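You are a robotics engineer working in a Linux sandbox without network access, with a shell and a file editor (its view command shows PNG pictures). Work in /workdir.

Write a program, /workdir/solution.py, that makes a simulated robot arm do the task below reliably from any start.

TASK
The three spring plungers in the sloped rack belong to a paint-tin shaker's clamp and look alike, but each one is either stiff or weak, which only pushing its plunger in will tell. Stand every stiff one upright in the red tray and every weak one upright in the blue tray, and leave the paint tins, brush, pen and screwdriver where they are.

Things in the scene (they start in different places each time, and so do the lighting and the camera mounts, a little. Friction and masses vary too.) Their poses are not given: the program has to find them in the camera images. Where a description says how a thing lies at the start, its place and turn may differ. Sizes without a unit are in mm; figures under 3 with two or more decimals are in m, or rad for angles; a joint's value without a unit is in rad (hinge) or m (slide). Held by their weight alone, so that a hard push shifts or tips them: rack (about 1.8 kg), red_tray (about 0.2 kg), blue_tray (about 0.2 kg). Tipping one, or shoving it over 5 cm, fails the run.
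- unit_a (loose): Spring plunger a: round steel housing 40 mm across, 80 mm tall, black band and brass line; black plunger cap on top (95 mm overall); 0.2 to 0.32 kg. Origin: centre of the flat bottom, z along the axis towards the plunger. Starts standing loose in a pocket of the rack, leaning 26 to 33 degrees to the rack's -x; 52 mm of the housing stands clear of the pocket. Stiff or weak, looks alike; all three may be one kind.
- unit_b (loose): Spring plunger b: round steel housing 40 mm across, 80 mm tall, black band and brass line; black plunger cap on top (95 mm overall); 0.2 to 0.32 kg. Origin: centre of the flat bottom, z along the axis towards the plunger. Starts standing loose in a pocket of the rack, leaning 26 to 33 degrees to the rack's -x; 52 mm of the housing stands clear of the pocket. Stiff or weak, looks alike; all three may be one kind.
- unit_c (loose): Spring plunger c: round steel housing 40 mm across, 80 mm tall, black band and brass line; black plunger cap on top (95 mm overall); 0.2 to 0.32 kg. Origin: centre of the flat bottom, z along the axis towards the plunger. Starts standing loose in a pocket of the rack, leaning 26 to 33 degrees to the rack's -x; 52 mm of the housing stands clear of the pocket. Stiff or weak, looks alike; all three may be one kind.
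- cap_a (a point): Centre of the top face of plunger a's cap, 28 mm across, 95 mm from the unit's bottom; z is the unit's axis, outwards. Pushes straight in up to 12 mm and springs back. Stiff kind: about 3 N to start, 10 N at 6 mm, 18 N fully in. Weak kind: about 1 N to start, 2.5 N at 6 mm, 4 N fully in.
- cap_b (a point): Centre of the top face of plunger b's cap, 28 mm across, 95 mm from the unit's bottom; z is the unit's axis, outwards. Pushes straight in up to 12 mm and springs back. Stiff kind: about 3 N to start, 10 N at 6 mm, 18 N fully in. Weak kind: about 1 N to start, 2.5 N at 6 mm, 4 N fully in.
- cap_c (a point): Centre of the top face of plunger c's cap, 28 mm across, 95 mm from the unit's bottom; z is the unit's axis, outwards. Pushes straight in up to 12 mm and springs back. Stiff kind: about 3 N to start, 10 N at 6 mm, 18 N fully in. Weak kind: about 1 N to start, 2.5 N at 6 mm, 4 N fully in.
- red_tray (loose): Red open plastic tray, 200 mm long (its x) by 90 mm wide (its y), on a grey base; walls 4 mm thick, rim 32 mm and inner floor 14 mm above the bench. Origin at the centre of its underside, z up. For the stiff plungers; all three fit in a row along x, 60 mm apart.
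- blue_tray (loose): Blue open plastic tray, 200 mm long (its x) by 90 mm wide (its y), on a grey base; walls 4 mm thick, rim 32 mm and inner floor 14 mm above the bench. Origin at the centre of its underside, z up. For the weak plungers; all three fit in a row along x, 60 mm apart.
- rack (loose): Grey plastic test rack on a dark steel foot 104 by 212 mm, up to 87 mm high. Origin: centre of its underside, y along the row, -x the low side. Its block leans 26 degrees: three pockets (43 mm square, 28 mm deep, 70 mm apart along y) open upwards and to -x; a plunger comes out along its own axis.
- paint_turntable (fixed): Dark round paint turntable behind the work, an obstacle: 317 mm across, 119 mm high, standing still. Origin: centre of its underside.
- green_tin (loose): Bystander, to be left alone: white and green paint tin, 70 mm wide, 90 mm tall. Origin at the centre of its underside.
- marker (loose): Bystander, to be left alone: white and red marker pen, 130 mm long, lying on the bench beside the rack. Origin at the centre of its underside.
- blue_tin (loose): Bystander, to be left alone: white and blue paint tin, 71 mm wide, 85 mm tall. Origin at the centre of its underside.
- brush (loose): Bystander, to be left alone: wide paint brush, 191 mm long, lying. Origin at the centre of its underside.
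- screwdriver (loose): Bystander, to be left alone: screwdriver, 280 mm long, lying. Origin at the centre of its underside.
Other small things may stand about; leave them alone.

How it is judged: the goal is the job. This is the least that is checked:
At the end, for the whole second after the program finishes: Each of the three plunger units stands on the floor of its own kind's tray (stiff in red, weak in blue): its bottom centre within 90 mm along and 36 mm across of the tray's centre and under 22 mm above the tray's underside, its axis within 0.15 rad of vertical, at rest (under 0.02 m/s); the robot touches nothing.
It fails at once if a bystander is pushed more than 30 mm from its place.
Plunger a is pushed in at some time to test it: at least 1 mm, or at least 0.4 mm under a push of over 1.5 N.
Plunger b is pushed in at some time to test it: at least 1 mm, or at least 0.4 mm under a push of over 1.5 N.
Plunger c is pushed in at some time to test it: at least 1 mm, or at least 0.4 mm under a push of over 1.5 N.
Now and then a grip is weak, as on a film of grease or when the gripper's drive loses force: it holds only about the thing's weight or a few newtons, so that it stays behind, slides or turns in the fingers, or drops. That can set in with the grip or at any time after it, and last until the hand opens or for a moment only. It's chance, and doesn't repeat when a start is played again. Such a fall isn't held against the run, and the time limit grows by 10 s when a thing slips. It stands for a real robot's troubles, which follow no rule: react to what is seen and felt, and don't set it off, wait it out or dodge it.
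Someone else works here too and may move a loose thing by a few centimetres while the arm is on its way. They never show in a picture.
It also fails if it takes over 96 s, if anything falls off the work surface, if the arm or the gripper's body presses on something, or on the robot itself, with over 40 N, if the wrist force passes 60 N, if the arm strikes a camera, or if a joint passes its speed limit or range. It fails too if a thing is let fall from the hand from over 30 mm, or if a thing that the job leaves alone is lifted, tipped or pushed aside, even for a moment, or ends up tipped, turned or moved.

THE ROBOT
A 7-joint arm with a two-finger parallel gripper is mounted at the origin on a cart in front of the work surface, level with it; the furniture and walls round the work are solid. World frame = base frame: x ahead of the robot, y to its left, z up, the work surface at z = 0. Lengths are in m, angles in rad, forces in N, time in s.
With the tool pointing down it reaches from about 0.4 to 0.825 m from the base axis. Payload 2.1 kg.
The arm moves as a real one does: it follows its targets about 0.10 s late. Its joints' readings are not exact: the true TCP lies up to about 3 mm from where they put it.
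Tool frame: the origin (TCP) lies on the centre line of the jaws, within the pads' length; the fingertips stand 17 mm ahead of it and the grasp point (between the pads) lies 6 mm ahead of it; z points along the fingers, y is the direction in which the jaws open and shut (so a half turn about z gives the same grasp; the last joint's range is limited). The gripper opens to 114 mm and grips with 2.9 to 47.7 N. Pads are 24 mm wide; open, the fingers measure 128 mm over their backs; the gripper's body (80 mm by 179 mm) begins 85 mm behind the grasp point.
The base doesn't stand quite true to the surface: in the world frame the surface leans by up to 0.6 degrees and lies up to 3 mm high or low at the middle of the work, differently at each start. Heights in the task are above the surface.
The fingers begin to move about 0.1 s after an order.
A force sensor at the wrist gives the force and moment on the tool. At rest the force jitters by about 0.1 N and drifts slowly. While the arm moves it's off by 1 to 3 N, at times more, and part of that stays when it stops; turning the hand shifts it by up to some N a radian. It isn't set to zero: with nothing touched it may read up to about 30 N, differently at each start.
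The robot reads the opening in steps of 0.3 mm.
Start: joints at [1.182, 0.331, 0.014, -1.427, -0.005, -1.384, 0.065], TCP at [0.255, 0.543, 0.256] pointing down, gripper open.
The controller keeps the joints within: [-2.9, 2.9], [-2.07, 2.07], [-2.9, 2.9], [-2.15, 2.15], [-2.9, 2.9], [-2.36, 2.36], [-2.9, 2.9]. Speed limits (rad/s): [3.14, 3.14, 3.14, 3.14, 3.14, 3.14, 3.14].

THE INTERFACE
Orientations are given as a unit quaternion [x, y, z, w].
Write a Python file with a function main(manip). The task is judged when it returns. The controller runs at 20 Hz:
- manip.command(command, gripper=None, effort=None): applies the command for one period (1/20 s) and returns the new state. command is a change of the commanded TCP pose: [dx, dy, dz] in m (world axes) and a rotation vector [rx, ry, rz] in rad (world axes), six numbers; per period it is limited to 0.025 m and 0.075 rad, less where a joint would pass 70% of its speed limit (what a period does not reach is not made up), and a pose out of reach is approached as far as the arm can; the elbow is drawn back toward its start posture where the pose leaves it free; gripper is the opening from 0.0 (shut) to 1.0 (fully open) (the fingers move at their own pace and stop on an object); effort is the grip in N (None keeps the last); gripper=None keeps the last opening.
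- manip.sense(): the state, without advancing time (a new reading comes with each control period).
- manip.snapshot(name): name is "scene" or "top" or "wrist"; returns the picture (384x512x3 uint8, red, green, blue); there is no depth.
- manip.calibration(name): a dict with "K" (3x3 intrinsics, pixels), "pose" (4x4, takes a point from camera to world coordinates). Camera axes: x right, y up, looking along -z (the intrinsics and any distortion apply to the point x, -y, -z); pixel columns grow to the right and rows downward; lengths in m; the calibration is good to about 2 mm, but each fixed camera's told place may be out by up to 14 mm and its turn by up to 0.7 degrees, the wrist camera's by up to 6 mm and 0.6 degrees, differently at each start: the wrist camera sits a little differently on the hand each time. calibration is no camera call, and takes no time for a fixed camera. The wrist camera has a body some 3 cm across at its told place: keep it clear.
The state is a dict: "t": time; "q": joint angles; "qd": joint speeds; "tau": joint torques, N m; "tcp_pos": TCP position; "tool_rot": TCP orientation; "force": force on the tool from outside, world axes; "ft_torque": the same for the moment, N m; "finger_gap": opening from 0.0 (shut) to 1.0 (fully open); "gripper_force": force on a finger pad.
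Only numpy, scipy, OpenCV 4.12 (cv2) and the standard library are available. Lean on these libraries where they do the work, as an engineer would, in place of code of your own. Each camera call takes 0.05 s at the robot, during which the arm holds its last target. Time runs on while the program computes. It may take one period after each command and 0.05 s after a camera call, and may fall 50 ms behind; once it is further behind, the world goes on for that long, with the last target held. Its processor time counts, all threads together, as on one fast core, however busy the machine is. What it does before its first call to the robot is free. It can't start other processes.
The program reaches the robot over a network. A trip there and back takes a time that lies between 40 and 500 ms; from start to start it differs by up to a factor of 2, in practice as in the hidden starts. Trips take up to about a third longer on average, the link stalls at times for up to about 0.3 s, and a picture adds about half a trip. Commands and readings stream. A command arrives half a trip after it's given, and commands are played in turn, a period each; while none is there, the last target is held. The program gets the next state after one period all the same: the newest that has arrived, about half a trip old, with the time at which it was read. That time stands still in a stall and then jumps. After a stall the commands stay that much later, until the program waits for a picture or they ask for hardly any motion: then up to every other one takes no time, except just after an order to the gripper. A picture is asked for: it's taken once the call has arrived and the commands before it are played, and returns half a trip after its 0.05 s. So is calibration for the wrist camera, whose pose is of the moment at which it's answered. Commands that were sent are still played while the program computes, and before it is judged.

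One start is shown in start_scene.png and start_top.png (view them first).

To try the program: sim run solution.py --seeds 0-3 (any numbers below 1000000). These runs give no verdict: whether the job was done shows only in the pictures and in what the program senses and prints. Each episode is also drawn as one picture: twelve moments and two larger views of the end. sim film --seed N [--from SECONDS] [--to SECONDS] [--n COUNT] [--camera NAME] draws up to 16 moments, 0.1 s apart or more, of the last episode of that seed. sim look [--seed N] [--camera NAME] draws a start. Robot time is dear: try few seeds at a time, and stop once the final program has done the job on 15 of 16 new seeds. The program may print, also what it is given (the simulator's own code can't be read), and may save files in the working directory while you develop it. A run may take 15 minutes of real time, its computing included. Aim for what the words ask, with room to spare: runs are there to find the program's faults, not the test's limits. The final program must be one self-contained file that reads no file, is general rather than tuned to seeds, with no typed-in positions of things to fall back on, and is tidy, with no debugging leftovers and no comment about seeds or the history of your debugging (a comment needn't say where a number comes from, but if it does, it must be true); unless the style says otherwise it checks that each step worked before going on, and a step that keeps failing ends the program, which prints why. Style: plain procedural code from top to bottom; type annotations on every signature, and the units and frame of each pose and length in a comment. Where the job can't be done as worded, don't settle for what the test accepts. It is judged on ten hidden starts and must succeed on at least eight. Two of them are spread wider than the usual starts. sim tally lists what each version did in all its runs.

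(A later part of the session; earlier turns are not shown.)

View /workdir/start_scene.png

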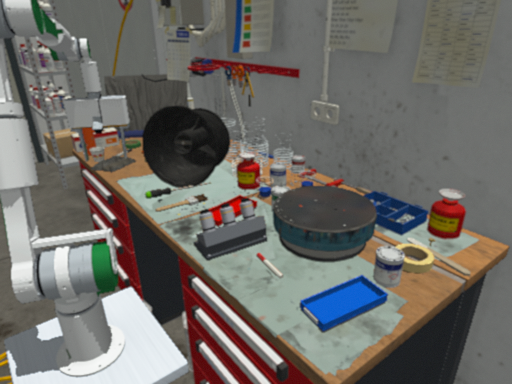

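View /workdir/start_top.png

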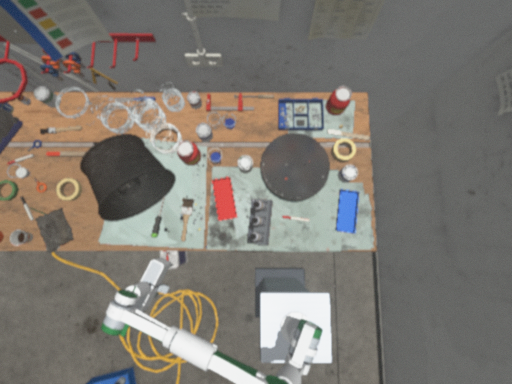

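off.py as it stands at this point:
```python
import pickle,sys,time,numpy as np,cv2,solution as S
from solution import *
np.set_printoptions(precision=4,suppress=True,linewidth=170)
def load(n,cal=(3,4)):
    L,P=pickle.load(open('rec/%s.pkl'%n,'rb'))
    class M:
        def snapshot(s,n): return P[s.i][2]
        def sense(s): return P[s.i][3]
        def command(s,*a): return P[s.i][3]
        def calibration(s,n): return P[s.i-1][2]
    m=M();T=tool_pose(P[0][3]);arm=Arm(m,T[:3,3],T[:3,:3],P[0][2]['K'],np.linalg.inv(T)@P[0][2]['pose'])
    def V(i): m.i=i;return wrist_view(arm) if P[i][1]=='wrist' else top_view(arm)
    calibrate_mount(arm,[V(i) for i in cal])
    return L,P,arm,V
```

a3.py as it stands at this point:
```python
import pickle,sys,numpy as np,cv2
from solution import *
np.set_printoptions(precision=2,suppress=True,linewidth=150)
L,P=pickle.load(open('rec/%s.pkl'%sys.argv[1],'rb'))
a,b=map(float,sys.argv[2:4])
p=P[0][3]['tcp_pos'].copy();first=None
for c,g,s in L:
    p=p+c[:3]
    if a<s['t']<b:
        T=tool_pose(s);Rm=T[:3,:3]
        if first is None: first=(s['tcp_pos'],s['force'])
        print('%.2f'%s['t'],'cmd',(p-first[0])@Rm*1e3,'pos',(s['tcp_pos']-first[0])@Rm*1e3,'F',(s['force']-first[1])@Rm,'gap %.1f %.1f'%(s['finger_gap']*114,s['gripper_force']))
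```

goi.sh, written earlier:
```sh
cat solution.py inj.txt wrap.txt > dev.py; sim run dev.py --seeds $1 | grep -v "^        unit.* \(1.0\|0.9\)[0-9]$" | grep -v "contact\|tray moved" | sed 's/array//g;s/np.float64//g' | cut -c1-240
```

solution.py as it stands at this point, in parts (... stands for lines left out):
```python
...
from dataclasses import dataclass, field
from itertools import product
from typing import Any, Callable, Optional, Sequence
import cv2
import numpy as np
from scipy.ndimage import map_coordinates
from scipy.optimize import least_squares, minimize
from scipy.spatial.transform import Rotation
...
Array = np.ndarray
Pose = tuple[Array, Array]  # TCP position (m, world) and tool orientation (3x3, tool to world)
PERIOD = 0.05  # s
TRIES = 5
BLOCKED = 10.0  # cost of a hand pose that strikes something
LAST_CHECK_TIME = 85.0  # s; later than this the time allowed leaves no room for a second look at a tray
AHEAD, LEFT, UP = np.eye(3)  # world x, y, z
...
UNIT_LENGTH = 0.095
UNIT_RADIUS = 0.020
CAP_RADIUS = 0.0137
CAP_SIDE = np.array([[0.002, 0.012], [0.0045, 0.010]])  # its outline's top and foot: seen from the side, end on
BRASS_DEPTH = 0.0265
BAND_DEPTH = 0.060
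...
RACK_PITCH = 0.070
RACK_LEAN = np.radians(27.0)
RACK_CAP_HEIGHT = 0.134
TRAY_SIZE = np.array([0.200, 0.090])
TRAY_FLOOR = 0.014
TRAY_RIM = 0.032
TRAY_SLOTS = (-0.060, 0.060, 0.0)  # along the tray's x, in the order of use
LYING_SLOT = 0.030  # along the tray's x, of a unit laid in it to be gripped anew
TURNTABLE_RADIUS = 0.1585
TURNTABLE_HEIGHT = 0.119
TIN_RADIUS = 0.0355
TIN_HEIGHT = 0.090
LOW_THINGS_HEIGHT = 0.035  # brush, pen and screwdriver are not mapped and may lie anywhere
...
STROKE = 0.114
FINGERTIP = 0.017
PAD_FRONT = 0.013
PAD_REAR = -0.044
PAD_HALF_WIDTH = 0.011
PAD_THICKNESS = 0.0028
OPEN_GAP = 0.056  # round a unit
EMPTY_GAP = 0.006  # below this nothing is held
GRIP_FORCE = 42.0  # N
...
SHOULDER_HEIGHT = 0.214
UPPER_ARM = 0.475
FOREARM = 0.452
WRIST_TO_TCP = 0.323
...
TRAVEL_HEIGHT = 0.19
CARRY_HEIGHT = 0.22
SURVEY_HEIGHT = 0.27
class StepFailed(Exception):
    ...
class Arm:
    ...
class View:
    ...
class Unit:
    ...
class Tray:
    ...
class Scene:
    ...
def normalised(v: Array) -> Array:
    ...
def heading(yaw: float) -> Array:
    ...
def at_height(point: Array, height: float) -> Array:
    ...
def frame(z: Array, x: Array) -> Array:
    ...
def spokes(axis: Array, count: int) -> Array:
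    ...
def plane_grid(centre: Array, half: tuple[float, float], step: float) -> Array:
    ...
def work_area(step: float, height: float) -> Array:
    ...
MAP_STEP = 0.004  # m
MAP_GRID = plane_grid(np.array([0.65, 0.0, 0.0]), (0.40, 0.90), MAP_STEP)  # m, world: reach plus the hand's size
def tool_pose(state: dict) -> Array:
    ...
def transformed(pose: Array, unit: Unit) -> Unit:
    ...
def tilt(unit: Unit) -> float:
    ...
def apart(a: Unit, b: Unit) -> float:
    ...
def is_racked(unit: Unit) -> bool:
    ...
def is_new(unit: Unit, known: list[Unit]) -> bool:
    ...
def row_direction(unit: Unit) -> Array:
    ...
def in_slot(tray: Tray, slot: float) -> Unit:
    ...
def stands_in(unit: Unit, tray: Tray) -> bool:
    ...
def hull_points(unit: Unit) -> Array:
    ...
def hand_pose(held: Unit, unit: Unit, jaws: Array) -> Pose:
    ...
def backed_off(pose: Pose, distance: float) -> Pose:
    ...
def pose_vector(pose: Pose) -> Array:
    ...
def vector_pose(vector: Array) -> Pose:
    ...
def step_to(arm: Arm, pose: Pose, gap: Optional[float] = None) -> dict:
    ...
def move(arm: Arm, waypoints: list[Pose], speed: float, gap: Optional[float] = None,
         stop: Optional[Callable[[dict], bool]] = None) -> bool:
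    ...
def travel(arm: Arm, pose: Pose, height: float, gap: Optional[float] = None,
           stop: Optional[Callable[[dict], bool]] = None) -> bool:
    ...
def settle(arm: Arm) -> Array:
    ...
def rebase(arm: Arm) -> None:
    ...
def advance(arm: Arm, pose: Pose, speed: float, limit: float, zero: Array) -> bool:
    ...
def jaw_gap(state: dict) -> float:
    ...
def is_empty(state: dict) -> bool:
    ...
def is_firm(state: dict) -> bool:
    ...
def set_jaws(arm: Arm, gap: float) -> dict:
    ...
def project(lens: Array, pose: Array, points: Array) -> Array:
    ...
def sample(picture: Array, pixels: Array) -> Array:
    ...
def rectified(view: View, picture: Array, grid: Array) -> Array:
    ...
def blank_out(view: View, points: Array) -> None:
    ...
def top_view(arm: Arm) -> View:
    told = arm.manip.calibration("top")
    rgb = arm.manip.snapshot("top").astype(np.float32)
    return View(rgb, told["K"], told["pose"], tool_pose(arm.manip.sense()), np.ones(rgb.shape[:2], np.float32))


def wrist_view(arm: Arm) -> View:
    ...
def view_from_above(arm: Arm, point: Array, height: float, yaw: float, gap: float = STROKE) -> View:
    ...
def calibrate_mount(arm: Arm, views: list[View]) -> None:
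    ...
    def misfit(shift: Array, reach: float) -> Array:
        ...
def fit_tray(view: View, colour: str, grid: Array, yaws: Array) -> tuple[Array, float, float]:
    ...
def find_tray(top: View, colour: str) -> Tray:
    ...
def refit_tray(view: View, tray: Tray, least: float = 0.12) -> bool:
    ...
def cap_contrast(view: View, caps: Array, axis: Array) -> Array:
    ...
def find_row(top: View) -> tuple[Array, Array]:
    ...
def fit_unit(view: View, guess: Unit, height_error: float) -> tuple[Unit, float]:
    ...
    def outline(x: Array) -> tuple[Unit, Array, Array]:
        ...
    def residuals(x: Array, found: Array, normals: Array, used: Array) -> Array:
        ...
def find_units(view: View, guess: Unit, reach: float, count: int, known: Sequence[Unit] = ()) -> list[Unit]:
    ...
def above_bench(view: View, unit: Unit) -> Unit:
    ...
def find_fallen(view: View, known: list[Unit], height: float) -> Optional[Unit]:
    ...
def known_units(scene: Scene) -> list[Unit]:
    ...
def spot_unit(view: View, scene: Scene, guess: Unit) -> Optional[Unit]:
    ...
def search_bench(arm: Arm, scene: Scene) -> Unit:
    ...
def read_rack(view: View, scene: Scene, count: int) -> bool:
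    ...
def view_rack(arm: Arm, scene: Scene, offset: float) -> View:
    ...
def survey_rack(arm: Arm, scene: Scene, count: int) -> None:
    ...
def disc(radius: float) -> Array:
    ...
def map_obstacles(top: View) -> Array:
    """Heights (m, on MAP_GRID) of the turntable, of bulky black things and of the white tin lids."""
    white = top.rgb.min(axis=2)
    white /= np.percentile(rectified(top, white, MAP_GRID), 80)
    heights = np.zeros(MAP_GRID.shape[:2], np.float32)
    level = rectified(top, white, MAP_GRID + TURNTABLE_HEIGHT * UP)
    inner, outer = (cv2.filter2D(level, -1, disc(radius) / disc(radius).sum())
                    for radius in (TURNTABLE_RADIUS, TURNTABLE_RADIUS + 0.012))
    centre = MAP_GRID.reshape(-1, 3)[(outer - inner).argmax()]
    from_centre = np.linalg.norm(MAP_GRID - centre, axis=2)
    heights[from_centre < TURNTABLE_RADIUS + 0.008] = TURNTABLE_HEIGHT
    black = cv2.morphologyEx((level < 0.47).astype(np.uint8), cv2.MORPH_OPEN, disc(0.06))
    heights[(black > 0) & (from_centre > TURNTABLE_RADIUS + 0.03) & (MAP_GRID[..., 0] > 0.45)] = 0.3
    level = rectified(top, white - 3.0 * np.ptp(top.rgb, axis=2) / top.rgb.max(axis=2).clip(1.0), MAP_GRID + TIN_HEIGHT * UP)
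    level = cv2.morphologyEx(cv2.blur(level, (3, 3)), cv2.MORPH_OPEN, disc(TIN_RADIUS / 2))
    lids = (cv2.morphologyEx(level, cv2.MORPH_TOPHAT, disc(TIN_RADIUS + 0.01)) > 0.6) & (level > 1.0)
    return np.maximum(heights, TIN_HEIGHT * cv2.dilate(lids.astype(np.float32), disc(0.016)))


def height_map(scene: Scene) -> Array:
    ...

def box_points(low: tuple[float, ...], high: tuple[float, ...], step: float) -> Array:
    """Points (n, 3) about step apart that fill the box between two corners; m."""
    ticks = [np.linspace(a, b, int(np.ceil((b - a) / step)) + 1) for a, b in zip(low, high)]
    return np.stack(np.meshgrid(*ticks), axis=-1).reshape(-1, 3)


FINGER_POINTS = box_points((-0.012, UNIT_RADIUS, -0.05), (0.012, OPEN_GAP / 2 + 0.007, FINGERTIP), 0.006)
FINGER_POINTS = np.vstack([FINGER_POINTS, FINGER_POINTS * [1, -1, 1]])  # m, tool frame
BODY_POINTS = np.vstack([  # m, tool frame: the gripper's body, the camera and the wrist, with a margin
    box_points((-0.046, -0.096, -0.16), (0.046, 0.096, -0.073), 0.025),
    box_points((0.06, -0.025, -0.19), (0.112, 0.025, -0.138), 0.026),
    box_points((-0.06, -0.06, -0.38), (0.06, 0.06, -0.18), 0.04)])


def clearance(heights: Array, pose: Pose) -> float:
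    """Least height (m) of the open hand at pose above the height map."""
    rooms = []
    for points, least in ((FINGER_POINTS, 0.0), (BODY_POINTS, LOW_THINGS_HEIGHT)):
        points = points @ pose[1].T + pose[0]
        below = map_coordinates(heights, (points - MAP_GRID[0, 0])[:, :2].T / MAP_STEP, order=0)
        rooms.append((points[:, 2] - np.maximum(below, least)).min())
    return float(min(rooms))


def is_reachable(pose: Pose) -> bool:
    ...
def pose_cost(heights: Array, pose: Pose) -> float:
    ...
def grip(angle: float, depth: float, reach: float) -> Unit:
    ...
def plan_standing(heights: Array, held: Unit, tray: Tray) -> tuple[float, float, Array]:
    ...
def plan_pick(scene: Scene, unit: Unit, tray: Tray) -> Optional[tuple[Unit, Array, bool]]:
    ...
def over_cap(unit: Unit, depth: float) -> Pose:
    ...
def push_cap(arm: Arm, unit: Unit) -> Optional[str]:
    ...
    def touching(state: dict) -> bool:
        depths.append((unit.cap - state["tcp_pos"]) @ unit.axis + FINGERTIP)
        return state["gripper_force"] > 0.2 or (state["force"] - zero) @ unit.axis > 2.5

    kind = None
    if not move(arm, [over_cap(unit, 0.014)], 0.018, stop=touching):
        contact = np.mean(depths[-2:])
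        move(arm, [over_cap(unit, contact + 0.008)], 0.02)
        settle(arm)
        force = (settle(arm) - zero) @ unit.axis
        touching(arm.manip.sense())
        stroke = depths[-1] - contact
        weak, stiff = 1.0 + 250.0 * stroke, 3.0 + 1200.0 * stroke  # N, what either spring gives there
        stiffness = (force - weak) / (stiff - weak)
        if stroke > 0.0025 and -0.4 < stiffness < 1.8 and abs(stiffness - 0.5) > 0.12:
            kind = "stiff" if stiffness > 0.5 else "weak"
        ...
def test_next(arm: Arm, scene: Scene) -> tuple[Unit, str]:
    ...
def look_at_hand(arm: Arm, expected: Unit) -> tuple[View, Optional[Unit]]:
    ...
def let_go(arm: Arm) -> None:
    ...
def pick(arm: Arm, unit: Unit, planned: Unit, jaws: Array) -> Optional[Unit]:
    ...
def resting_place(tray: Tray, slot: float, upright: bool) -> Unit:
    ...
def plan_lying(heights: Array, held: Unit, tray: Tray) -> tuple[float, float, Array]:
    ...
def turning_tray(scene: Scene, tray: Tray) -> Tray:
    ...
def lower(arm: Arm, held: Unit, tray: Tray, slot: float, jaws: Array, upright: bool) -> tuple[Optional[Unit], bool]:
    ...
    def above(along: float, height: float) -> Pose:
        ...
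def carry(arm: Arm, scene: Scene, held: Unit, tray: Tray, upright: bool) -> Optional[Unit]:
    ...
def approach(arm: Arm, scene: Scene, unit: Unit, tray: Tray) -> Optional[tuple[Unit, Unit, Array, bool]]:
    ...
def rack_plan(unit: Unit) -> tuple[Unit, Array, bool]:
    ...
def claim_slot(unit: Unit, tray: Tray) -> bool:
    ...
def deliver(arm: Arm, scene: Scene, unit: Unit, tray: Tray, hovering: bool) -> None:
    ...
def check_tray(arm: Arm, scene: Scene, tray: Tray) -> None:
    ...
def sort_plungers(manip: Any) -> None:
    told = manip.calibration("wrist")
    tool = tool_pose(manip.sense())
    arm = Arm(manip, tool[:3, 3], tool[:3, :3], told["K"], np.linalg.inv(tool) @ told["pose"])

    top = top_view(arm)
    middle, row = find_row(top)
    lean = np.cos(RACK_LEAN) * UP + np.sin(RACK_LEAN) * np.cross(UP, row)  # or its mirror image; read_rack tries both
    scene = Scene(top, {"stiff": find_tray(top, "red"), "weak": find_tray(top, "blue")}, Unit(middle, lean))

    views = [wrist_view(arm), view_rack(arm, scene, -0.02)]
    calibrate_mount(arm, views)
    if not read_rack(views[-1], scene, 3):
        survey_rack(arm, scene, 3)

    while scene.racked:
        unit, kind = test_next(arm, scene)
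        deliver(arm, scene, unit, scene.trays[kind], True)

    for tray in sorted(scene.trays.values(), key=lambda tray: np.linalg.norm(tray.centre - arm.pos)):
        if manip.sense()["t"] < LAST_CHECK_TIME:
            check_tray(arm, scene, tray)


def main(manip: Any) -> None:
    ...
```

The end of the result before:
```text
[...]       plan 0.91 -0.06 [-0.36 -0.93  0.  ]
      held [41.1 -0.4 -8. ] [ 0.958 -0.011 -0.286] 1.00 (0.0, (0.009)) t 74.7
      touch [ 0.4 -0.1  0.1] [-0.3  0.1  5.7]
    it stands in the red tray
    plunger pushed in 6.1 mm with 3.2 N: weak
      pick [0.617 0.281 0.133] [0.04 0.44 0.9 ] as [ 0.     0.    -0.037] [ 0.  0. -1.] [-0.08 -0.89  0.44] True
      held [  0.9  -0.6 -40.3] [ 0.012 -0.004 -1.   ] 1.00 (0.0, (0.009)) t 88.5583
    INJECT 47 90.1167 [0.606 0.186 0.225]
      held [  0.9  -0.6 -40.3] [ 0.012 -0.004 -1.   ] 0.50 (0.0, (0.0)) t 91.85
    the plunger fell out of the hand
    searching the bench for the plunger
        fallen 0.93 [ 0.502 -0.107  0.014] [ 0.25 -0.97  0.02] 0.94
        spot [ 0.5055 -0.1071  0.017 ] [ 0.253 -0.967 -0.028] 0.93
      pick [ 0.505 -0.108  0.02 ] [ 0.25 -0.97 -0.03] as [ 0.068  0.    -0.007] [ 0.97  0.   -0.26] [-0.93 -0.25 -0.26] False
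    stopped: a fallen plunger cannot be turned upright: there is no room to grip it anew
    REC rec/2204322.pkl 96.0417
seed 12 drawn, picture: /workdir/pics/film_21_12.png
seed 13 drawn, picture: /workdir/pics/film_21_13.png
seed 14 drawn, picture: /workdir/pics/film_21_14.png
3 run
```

```bash
cd /workdir; cat > t10.py <<'E'
from off import *
L,P,arm,V=load(2124196)
top=V(2);h=map_obstacles(top);r=rectified(top,top.rgb,MAP_GRID+.09*UP)*.6;r[...,0]+=np.sqrt(h)*350
r=cv2.resize(np.clip(r,0,255)[::-1,::-1].astype('u1')[:,60:330],(512,384))
ims=[p[2] for p in P if p[0]=='pic' and 14.9<p[3]['t']<28][:5]
cv2.imwrite('m.png',np.vstack([np.hstack(ims[:3]),np.hstack(ims[3:5]+[r])])[...,::-1])
E
python3 t10.py; python3 a3.py 2124196 19.6 22.2 | awk 'NR%3==0'|cut -c1-120; python3 a3.py 2181662 69 72.2 | awk 'NR%3==0'|cut -c1-120
```

View /workdir/m.png

```text
wrist camera shift [-1.  -3.9  2.4] mm, contrast 0.055
19.72 cmd [ 4.85 -8.11 24.93] pos [0.29 4.24 0.67] F [-1.89 -0.9  -3.67] gap 56.0 13.9
19.87 cmd [ 4.99 -7.77  5.25] pos [0.17 6.88 1.35] F [ -1.91  -2.7  -13.39] gap 56.0 18.8
20.02 cmd [ 4.99 -7.74  5.3 ] pos [-0.27  5.65  0.12] F [ 2.43  7.58 16.54] gap 56.0 3.8
20.17 cmd [ 5.   -7.71  5.34] pos [-1.38  3.82 -0.15] F [ 0.7   7.15 15.91] gap 56.0 3.8
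20.31 cmd [ 5.   -7.7   5.34] pos [-0.96  3.41 -0.2 ] F [ 1.16  7.68 16.85] gap 56.0 3.7
20.47 cmd [ 4.98 -7.62 -0.07] pos [-0.9   3.37 -0.22] F [ 0.91  7.93 16.75] gap 56.0 3.7
20.62 cmd [  4.9   -7.43 -22.93] pos [-0.7   1.07 -0.9 ] F [ 1.22  8.62 22.6 ] gap 56.0 0.8
20.77 cmd [  4.8   -8.39 -51.09] pos [  3.24  -7.57 -12.73] F [-0.85  6.35 24.01] gap 56.0 0.0
20.92 cmd [  4.96  -8.13 -74.06] pos [  4.59  -4.77 -42.26] F [ 1.5   8.82 24.41] gap 56.0 0.0
21.07 cmd [  4.97  -7.99 -79.49] pos [  4.55  -4.11 -67.63] F [ 2.37  7.91 24.09] gap 56.0 0.0
21.21 cmd [  5.04  -7.89 -79.49] pos [  4.68  -4.04 -78.57] F [ 1.65  7.42 24.18] gap 56.0 0.0
21.51 cmd [  5.13  -7.91 -79.49] pos [  4.66  -4.32 -80.72] F [ 0.96  6.86 24.31] gap 56.0 0.0
21.85 cmd [  7.14  -8.69 -79.63] pos [  4.    -3.89 -81.58] F [ 1.26  6.74 24.05] gap 56.0 0.0
22.00 cmd [ 14.01 -11.64 -80.18] pos [  2.62  -3.35 -81.87] F [ 1.51  7.09 23.61] gap 56.0 0.0
22.15 cmd [ 20.25 -14.6  -82.39] pos [ -5.49  -0.18 -84.56] F [ 0.69  6.86 25.15] gap 56.0 0.0
69.15 cmd [-2.47 -3.09  3.9 ] pos [0.04 0.55 0.13] F [-0.04  0.2  -0.07] gap 0.6 0.0
69.30 cmd [-2.48 -3.05  6.3 ] pos [-0.29  0.62 -0.03] F [-0.04  0.54  0.47] gap 0.6 0.0
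69.45 cmd [-2.5  -3.    8.91] pos [-0.26  0.3  -0.28] F [-0.21 -0.03  0.29] gap 0.6 0.0
69.60 cmd [-2.53 -2.93 11.53] pos [0.13 0.39 0.78] F [-0.26  0.12  0.02] gap 0.6 0.0
69.73 cmd [-2.54 -2.89 14.14] pos [-0.03  0.34  3.38] F [ 0.32 -0.09  0.42] gap 0.6 0.0
69.88 cmd [-2.53 -2.86 16.76] pos [-0.26 -0.01  6.95] F [0.05 0.03 0.53] gap 0.6 0.0
70.05 cmd [-2.53 -2.83 19.37] pos [-0.35 -0.13 10.41] F [-0.43 -0.62 -0.92] gap 0.6 0.5
70.19 cmd [-2.61 -2.67 20.6 ] pos [-0.35 -1.13 11.13] F [ 0.33  1.05 -3.42] gap 0.6 1.8
70.35 cmd [-2.62 -2.64 20.77] pos [-0.29 -1.   13.21] F [-0.06  1.21 -5.83] gap 0.6 3.0
70.50 cmd [-2.62 -2.64 20.77] pos [-0.21 -0.69 14.14] F [-0.81  1.31 -6.42] gap 0.6 3.5
70.60 cmd [-2.62 -2.64 20.77] pos [-0.23 -0.7  14.21] F [-0.93  1.32 -6.31] gap 0.6 3.5
70.80 cmd [-2.62 -2.65 20.77] pos [-0.33 -0.6  14.38] F [-0.44  1.51 -6.47] gap 0.6 3.6
70.95 cmd [-2.6  -2.65 17.15] pos [-0.38 -0.54 14.47] F [-0.3   1.35 -6.84] gap 0.6 3.7
71.10 cmd [-2.56 -2.65  7.39] pos [-0.45 -0.47 14.58] F [-0.39  1.28 -6.79] gap 0.6 3.7
71.25 cmd [-2.53 -2.65  0.97] pos [-0.8  -0.5  13.13] F [-0.33  0.55 -3.77] gap 0.6 2.7
71.40 cmd [-2.53 -2.65  0.71] pos [-2.57 -0.53  7.47] F [-0.39  0.58  1.06] gap 0.6 0.0
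71.54 cmd [-2.53 -2.64  0.71] pos [-1.05  0.52  1.15] F [-0.76  0.71  0.35] gap 0.6 0.0
71.70 cmd [-2.53 -2.64  0.71] pos [-0.6   0.37 -0.61] F [-0.26  0.22  0.22] gap 6.0 0.0
71.85 cmd [-2.53 -2.64  0.71] pos [-0.62 -0.21 -1.47] F [-0.39 -0.02  0.31] gap 25.0 0.0
72.00 cmd [-2.53 -2.64  0.71] pos [-0.61 -0.35 -1.98] F [-0.06  0.2   0.24] gap 45.4 0.0
72.14 cmd [-2.53 -2.64  0.7 ] pos [-0.61 -0.28 -2.45] F [-0.15 -0.07 -0.02] gap 55.4 0.0
```

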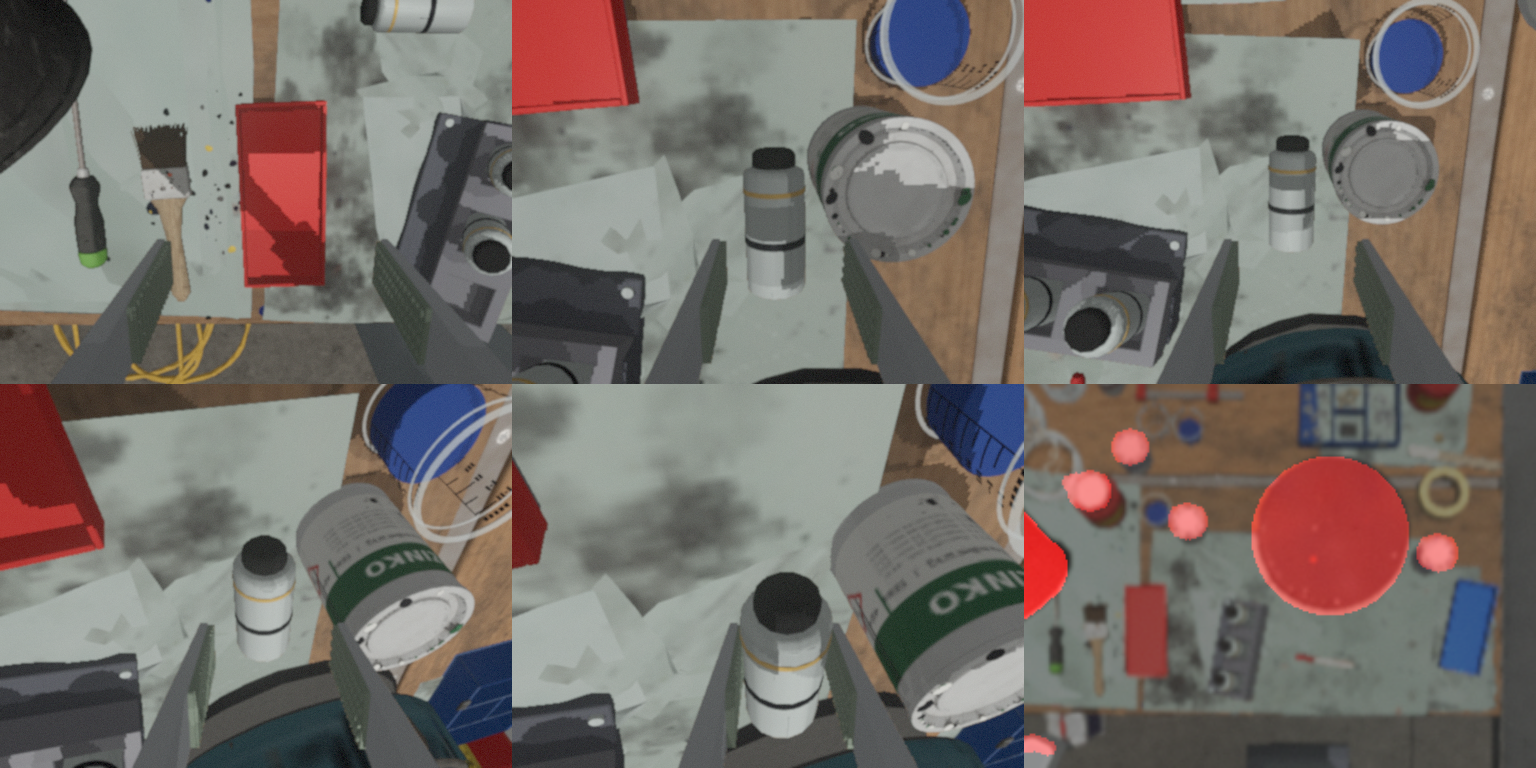

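```bash
cd /workdir; python3 - <<'E'
s=open('solution.py').read()
def rep(a,b):
    global s
    assert a in s,a
    s=s.replace(a,b)
def between(a,b,new):
    global s
    i=s.index(a);j=s.index(b,i);s=s[:i]+new+s[j:]
rep("""        survey_rack(arm, scene, 3)

""","""        survey_rack(arm, scene, 3)
    error = at_height(scene.rack.cap - middle, 0.0)  # m, world; the top camera's, unless the rack was moved
    if np.linalg.norm(error) < 0.025:
        top.pose[:3, 3] += error
        for tray in scene.trays.values():
            tray.centre += error

""")
rep("View(rgb, told[\"K\"], told[\"pose\"],","View(rgb, told[\"K\"], np.array(told[\"pose\"]),")
rep("disc(0.016)))","disc(0.02)))")
between("FINGER_POINTS = box","BODY_POINTS",'''FINGER_POINTS = np.vstack([  # m, tool frame: the room both fingers need to open and shut round a unit
    box_points((-half, UNIT_RADIUS, rear), (half, OPEN_GAP / 2 + thick, front), 0.006) * [1, side, 1]
    for half, thick, rear, front in ((0.012, 0.007, -0.02, FINGERTIP), (0.016, 0.018, -0.07, -0.02)) for side in (-1, 1)])
''')
rep("""and -0.4 < stiffness < 1.8 and abs(stiffness - 0.5) > 0.12:
            kind = "stiff" if stiffness > 0.5 else "weak\"""","""and (-0.4 < stiffness < 0.3 or 0.5 < stiffness < 1.8):
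            kind = "stiff" if stiffness > 0.5 else "weak\"""")
rep("stiffness = (force - weak) / (stiff - weak)","stiffness = (force - weak) / (stiff - weak)  # 0 for the weak spring, 1 for the stiff one")
open('solution.py','w').write(s)
E
cat > inj2.txt <<'E'

_m0=main;_test=test_next
INJ={'arm':False,'n':0,'u':-1}
def test_next(a,s):
    r=_test(a,s);INJ.update(arm=True,n=0,u=INJ['u']+1);return r
def main(manip):
    class W:
        sense=staticmethod(manip.sense);calibration=staticmethod(manip.calibration);snapshot=staticmethod(manip.snapshot)
        def command(s,c,g=None,e=None):
            if INJ['arm']:
                if INJ['n'] or manip.sense()['gripper_force']>20: INJ['n']+=1
                N=[12,6,14][INJ['u']]
                if 0<INJ['n']<N:
                    if INJ['u']<2: g=.36
                    else: e=2.9
                if INJ['n']==N: g=0.;INJ['arm']=False
            return manip.command(c,g,e)
    _m0(W())
E
sed 's/inj.txt/inj2.txt/' goi.sh > goj.sh; sh goj.sh 0
```

```text
seed 0: ran (74.89 s, 0.92 s of it while the program computed)
  peaks (forces smoothed over 0.04 s; joint_speed as a share of its limit): {'wrist_N': 24.43, 'joint_speed': 0.41}
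  printed:
    rack [0.56  0.236 0.134] [ 0.91 -0.41  0.  ] 0.50
    red tray at [ 0.562 -0.252  0.   ], yaw 0.21, share 0.89
    blue tray at [0.538 0.444 0.   ], yaw -0.21, share 0.83
    wrist camera shift [ 2.1 -2.4  1.4] mm, contrast 0.060
    plunger pushed in 5.4 mm with 8.1 N: stiff
      pick [0.487 0.266 0.136] [0.16 0.4  0.9 ] as [ 0.     0.    -0.037] [ 0.  0. -1.] [-0.35 -0.83  0.43] True
      held [  0.4  -0.3 -18.9] [ 0.002 -0.    -1.   ] 1.00 (0.0, (0.009)) t 11.8333
    no firm grip: letting go to grip again
      pick [0.486 0.265 0.134] [0.16 0.4  0.9 ] as [ 0.     0.    -0.037] [ 0.  0. -1.] [-0.34 -0.84  0.43] True
      held [  1.1  -0.6 -42.6] [ 0.014 -0.005 -1.   ] 1.00 (0.0, (0.009)) t 17.0
      held [  1.   -0.5 -42.3] [ 0.014 -0.006 -1.   ] 1.00 (0.0, (0.009)) t 20.7417
      plan 0.00 -0.06 [ 0.18 -0.98  0.  ]
      held [  1.2  -0.6 -42.7] [ 0.016 -0.005 -1.   ] 1.00 (0.0, (0.009)) t 22.8
      touch [ 1.4 -0.6  4.1] [-3.7  2.5 20.2]
    it stands in the red tray
    plunger pushed in 4.7 mm with 7.6 N: stiff
      pick [0.551 0.239 0.135] [0.16 0.4  0.9 ] as [ 0.     0.    -0.037] [ 0.  0. -1.] [-0.34 -0.84  0.43] True
      held [  0.5  -0.1 -29.3] [ 0.009  0.006 -1.   ] 1.00 (0.0, (0.009)) t 38.725
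    no firm grip: letting go to grip again
      pick [0.551 0.24  0.135] [0.16 0.4  0.9 ] as [ 0.     0.    -0.037] [ 0.  0. -1.] [-0.34 -0.84  0.43] True
      held [  1.5  -0.7 -40.2] [ 0.012 -0.01  -1.   ] 1.00 (0.0, (0.009)) t 44.2667
      held [  1.3  -0.7 -39.5] [ 0.012 -0.01  -1.   ] 1.00 (0.0, (0.009)) t 47.7833
      plan 0.00 0.06 [ 0.18 -0.98  0.  ]
      held [  1.5  -0.7 -40.1] [ 0.013 -0.009 -1.   ] 0.99 (0.0, (0.009)) t 49.6333
      touch [0.2 0.1 4.4] [-1.4  1.3 12.4]
    it stands in the red tray
    plunger pushed in 4.8 mm with 7.0 N: stiff
      pick [0.616 0.213 0.135] [0.16 0.4  0.9 ] as [ 0.     0.    -0.037] [ 0.  0. -1.] [-0.34 -0.84  0.43] True
      held [  0.7  -0.1 -39.3] [ 0.011  0.006 -1.   ] 1.00 (0.0, (0.009)) t 62.6583
      held [  0.6  -0.  -38.9] [ 0.011  0.006 -1.   ] 1.00 (0.0, (0.009)) t 66.1083
      plan 0.00 0.0 [ 0.18 -0.98  0.  ]
      held [  0.5  -0.1 -39.1] [ 0.01   0.007 -1.   ] 1.00 (0.0, (0.009)) t 68.9
      touch [0.2 0.  4.2] [-1.   1.1 10.3]
    it stands in the red tray
        unit [ 0.5033 -0.2707  0.1092] [ 0.009 -0.01   1.   ] 0.82
        unit [ 0.5606 -0.2551  0.1085] [ 0.001 -0.009  1.   ] 0.88
    done: every plunger stands in the tray of its kind
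    REC rec/2475544.pkl 73.5
seed 0 drawn, picture: /workdir/pics/film_22_0.png
1 run
```

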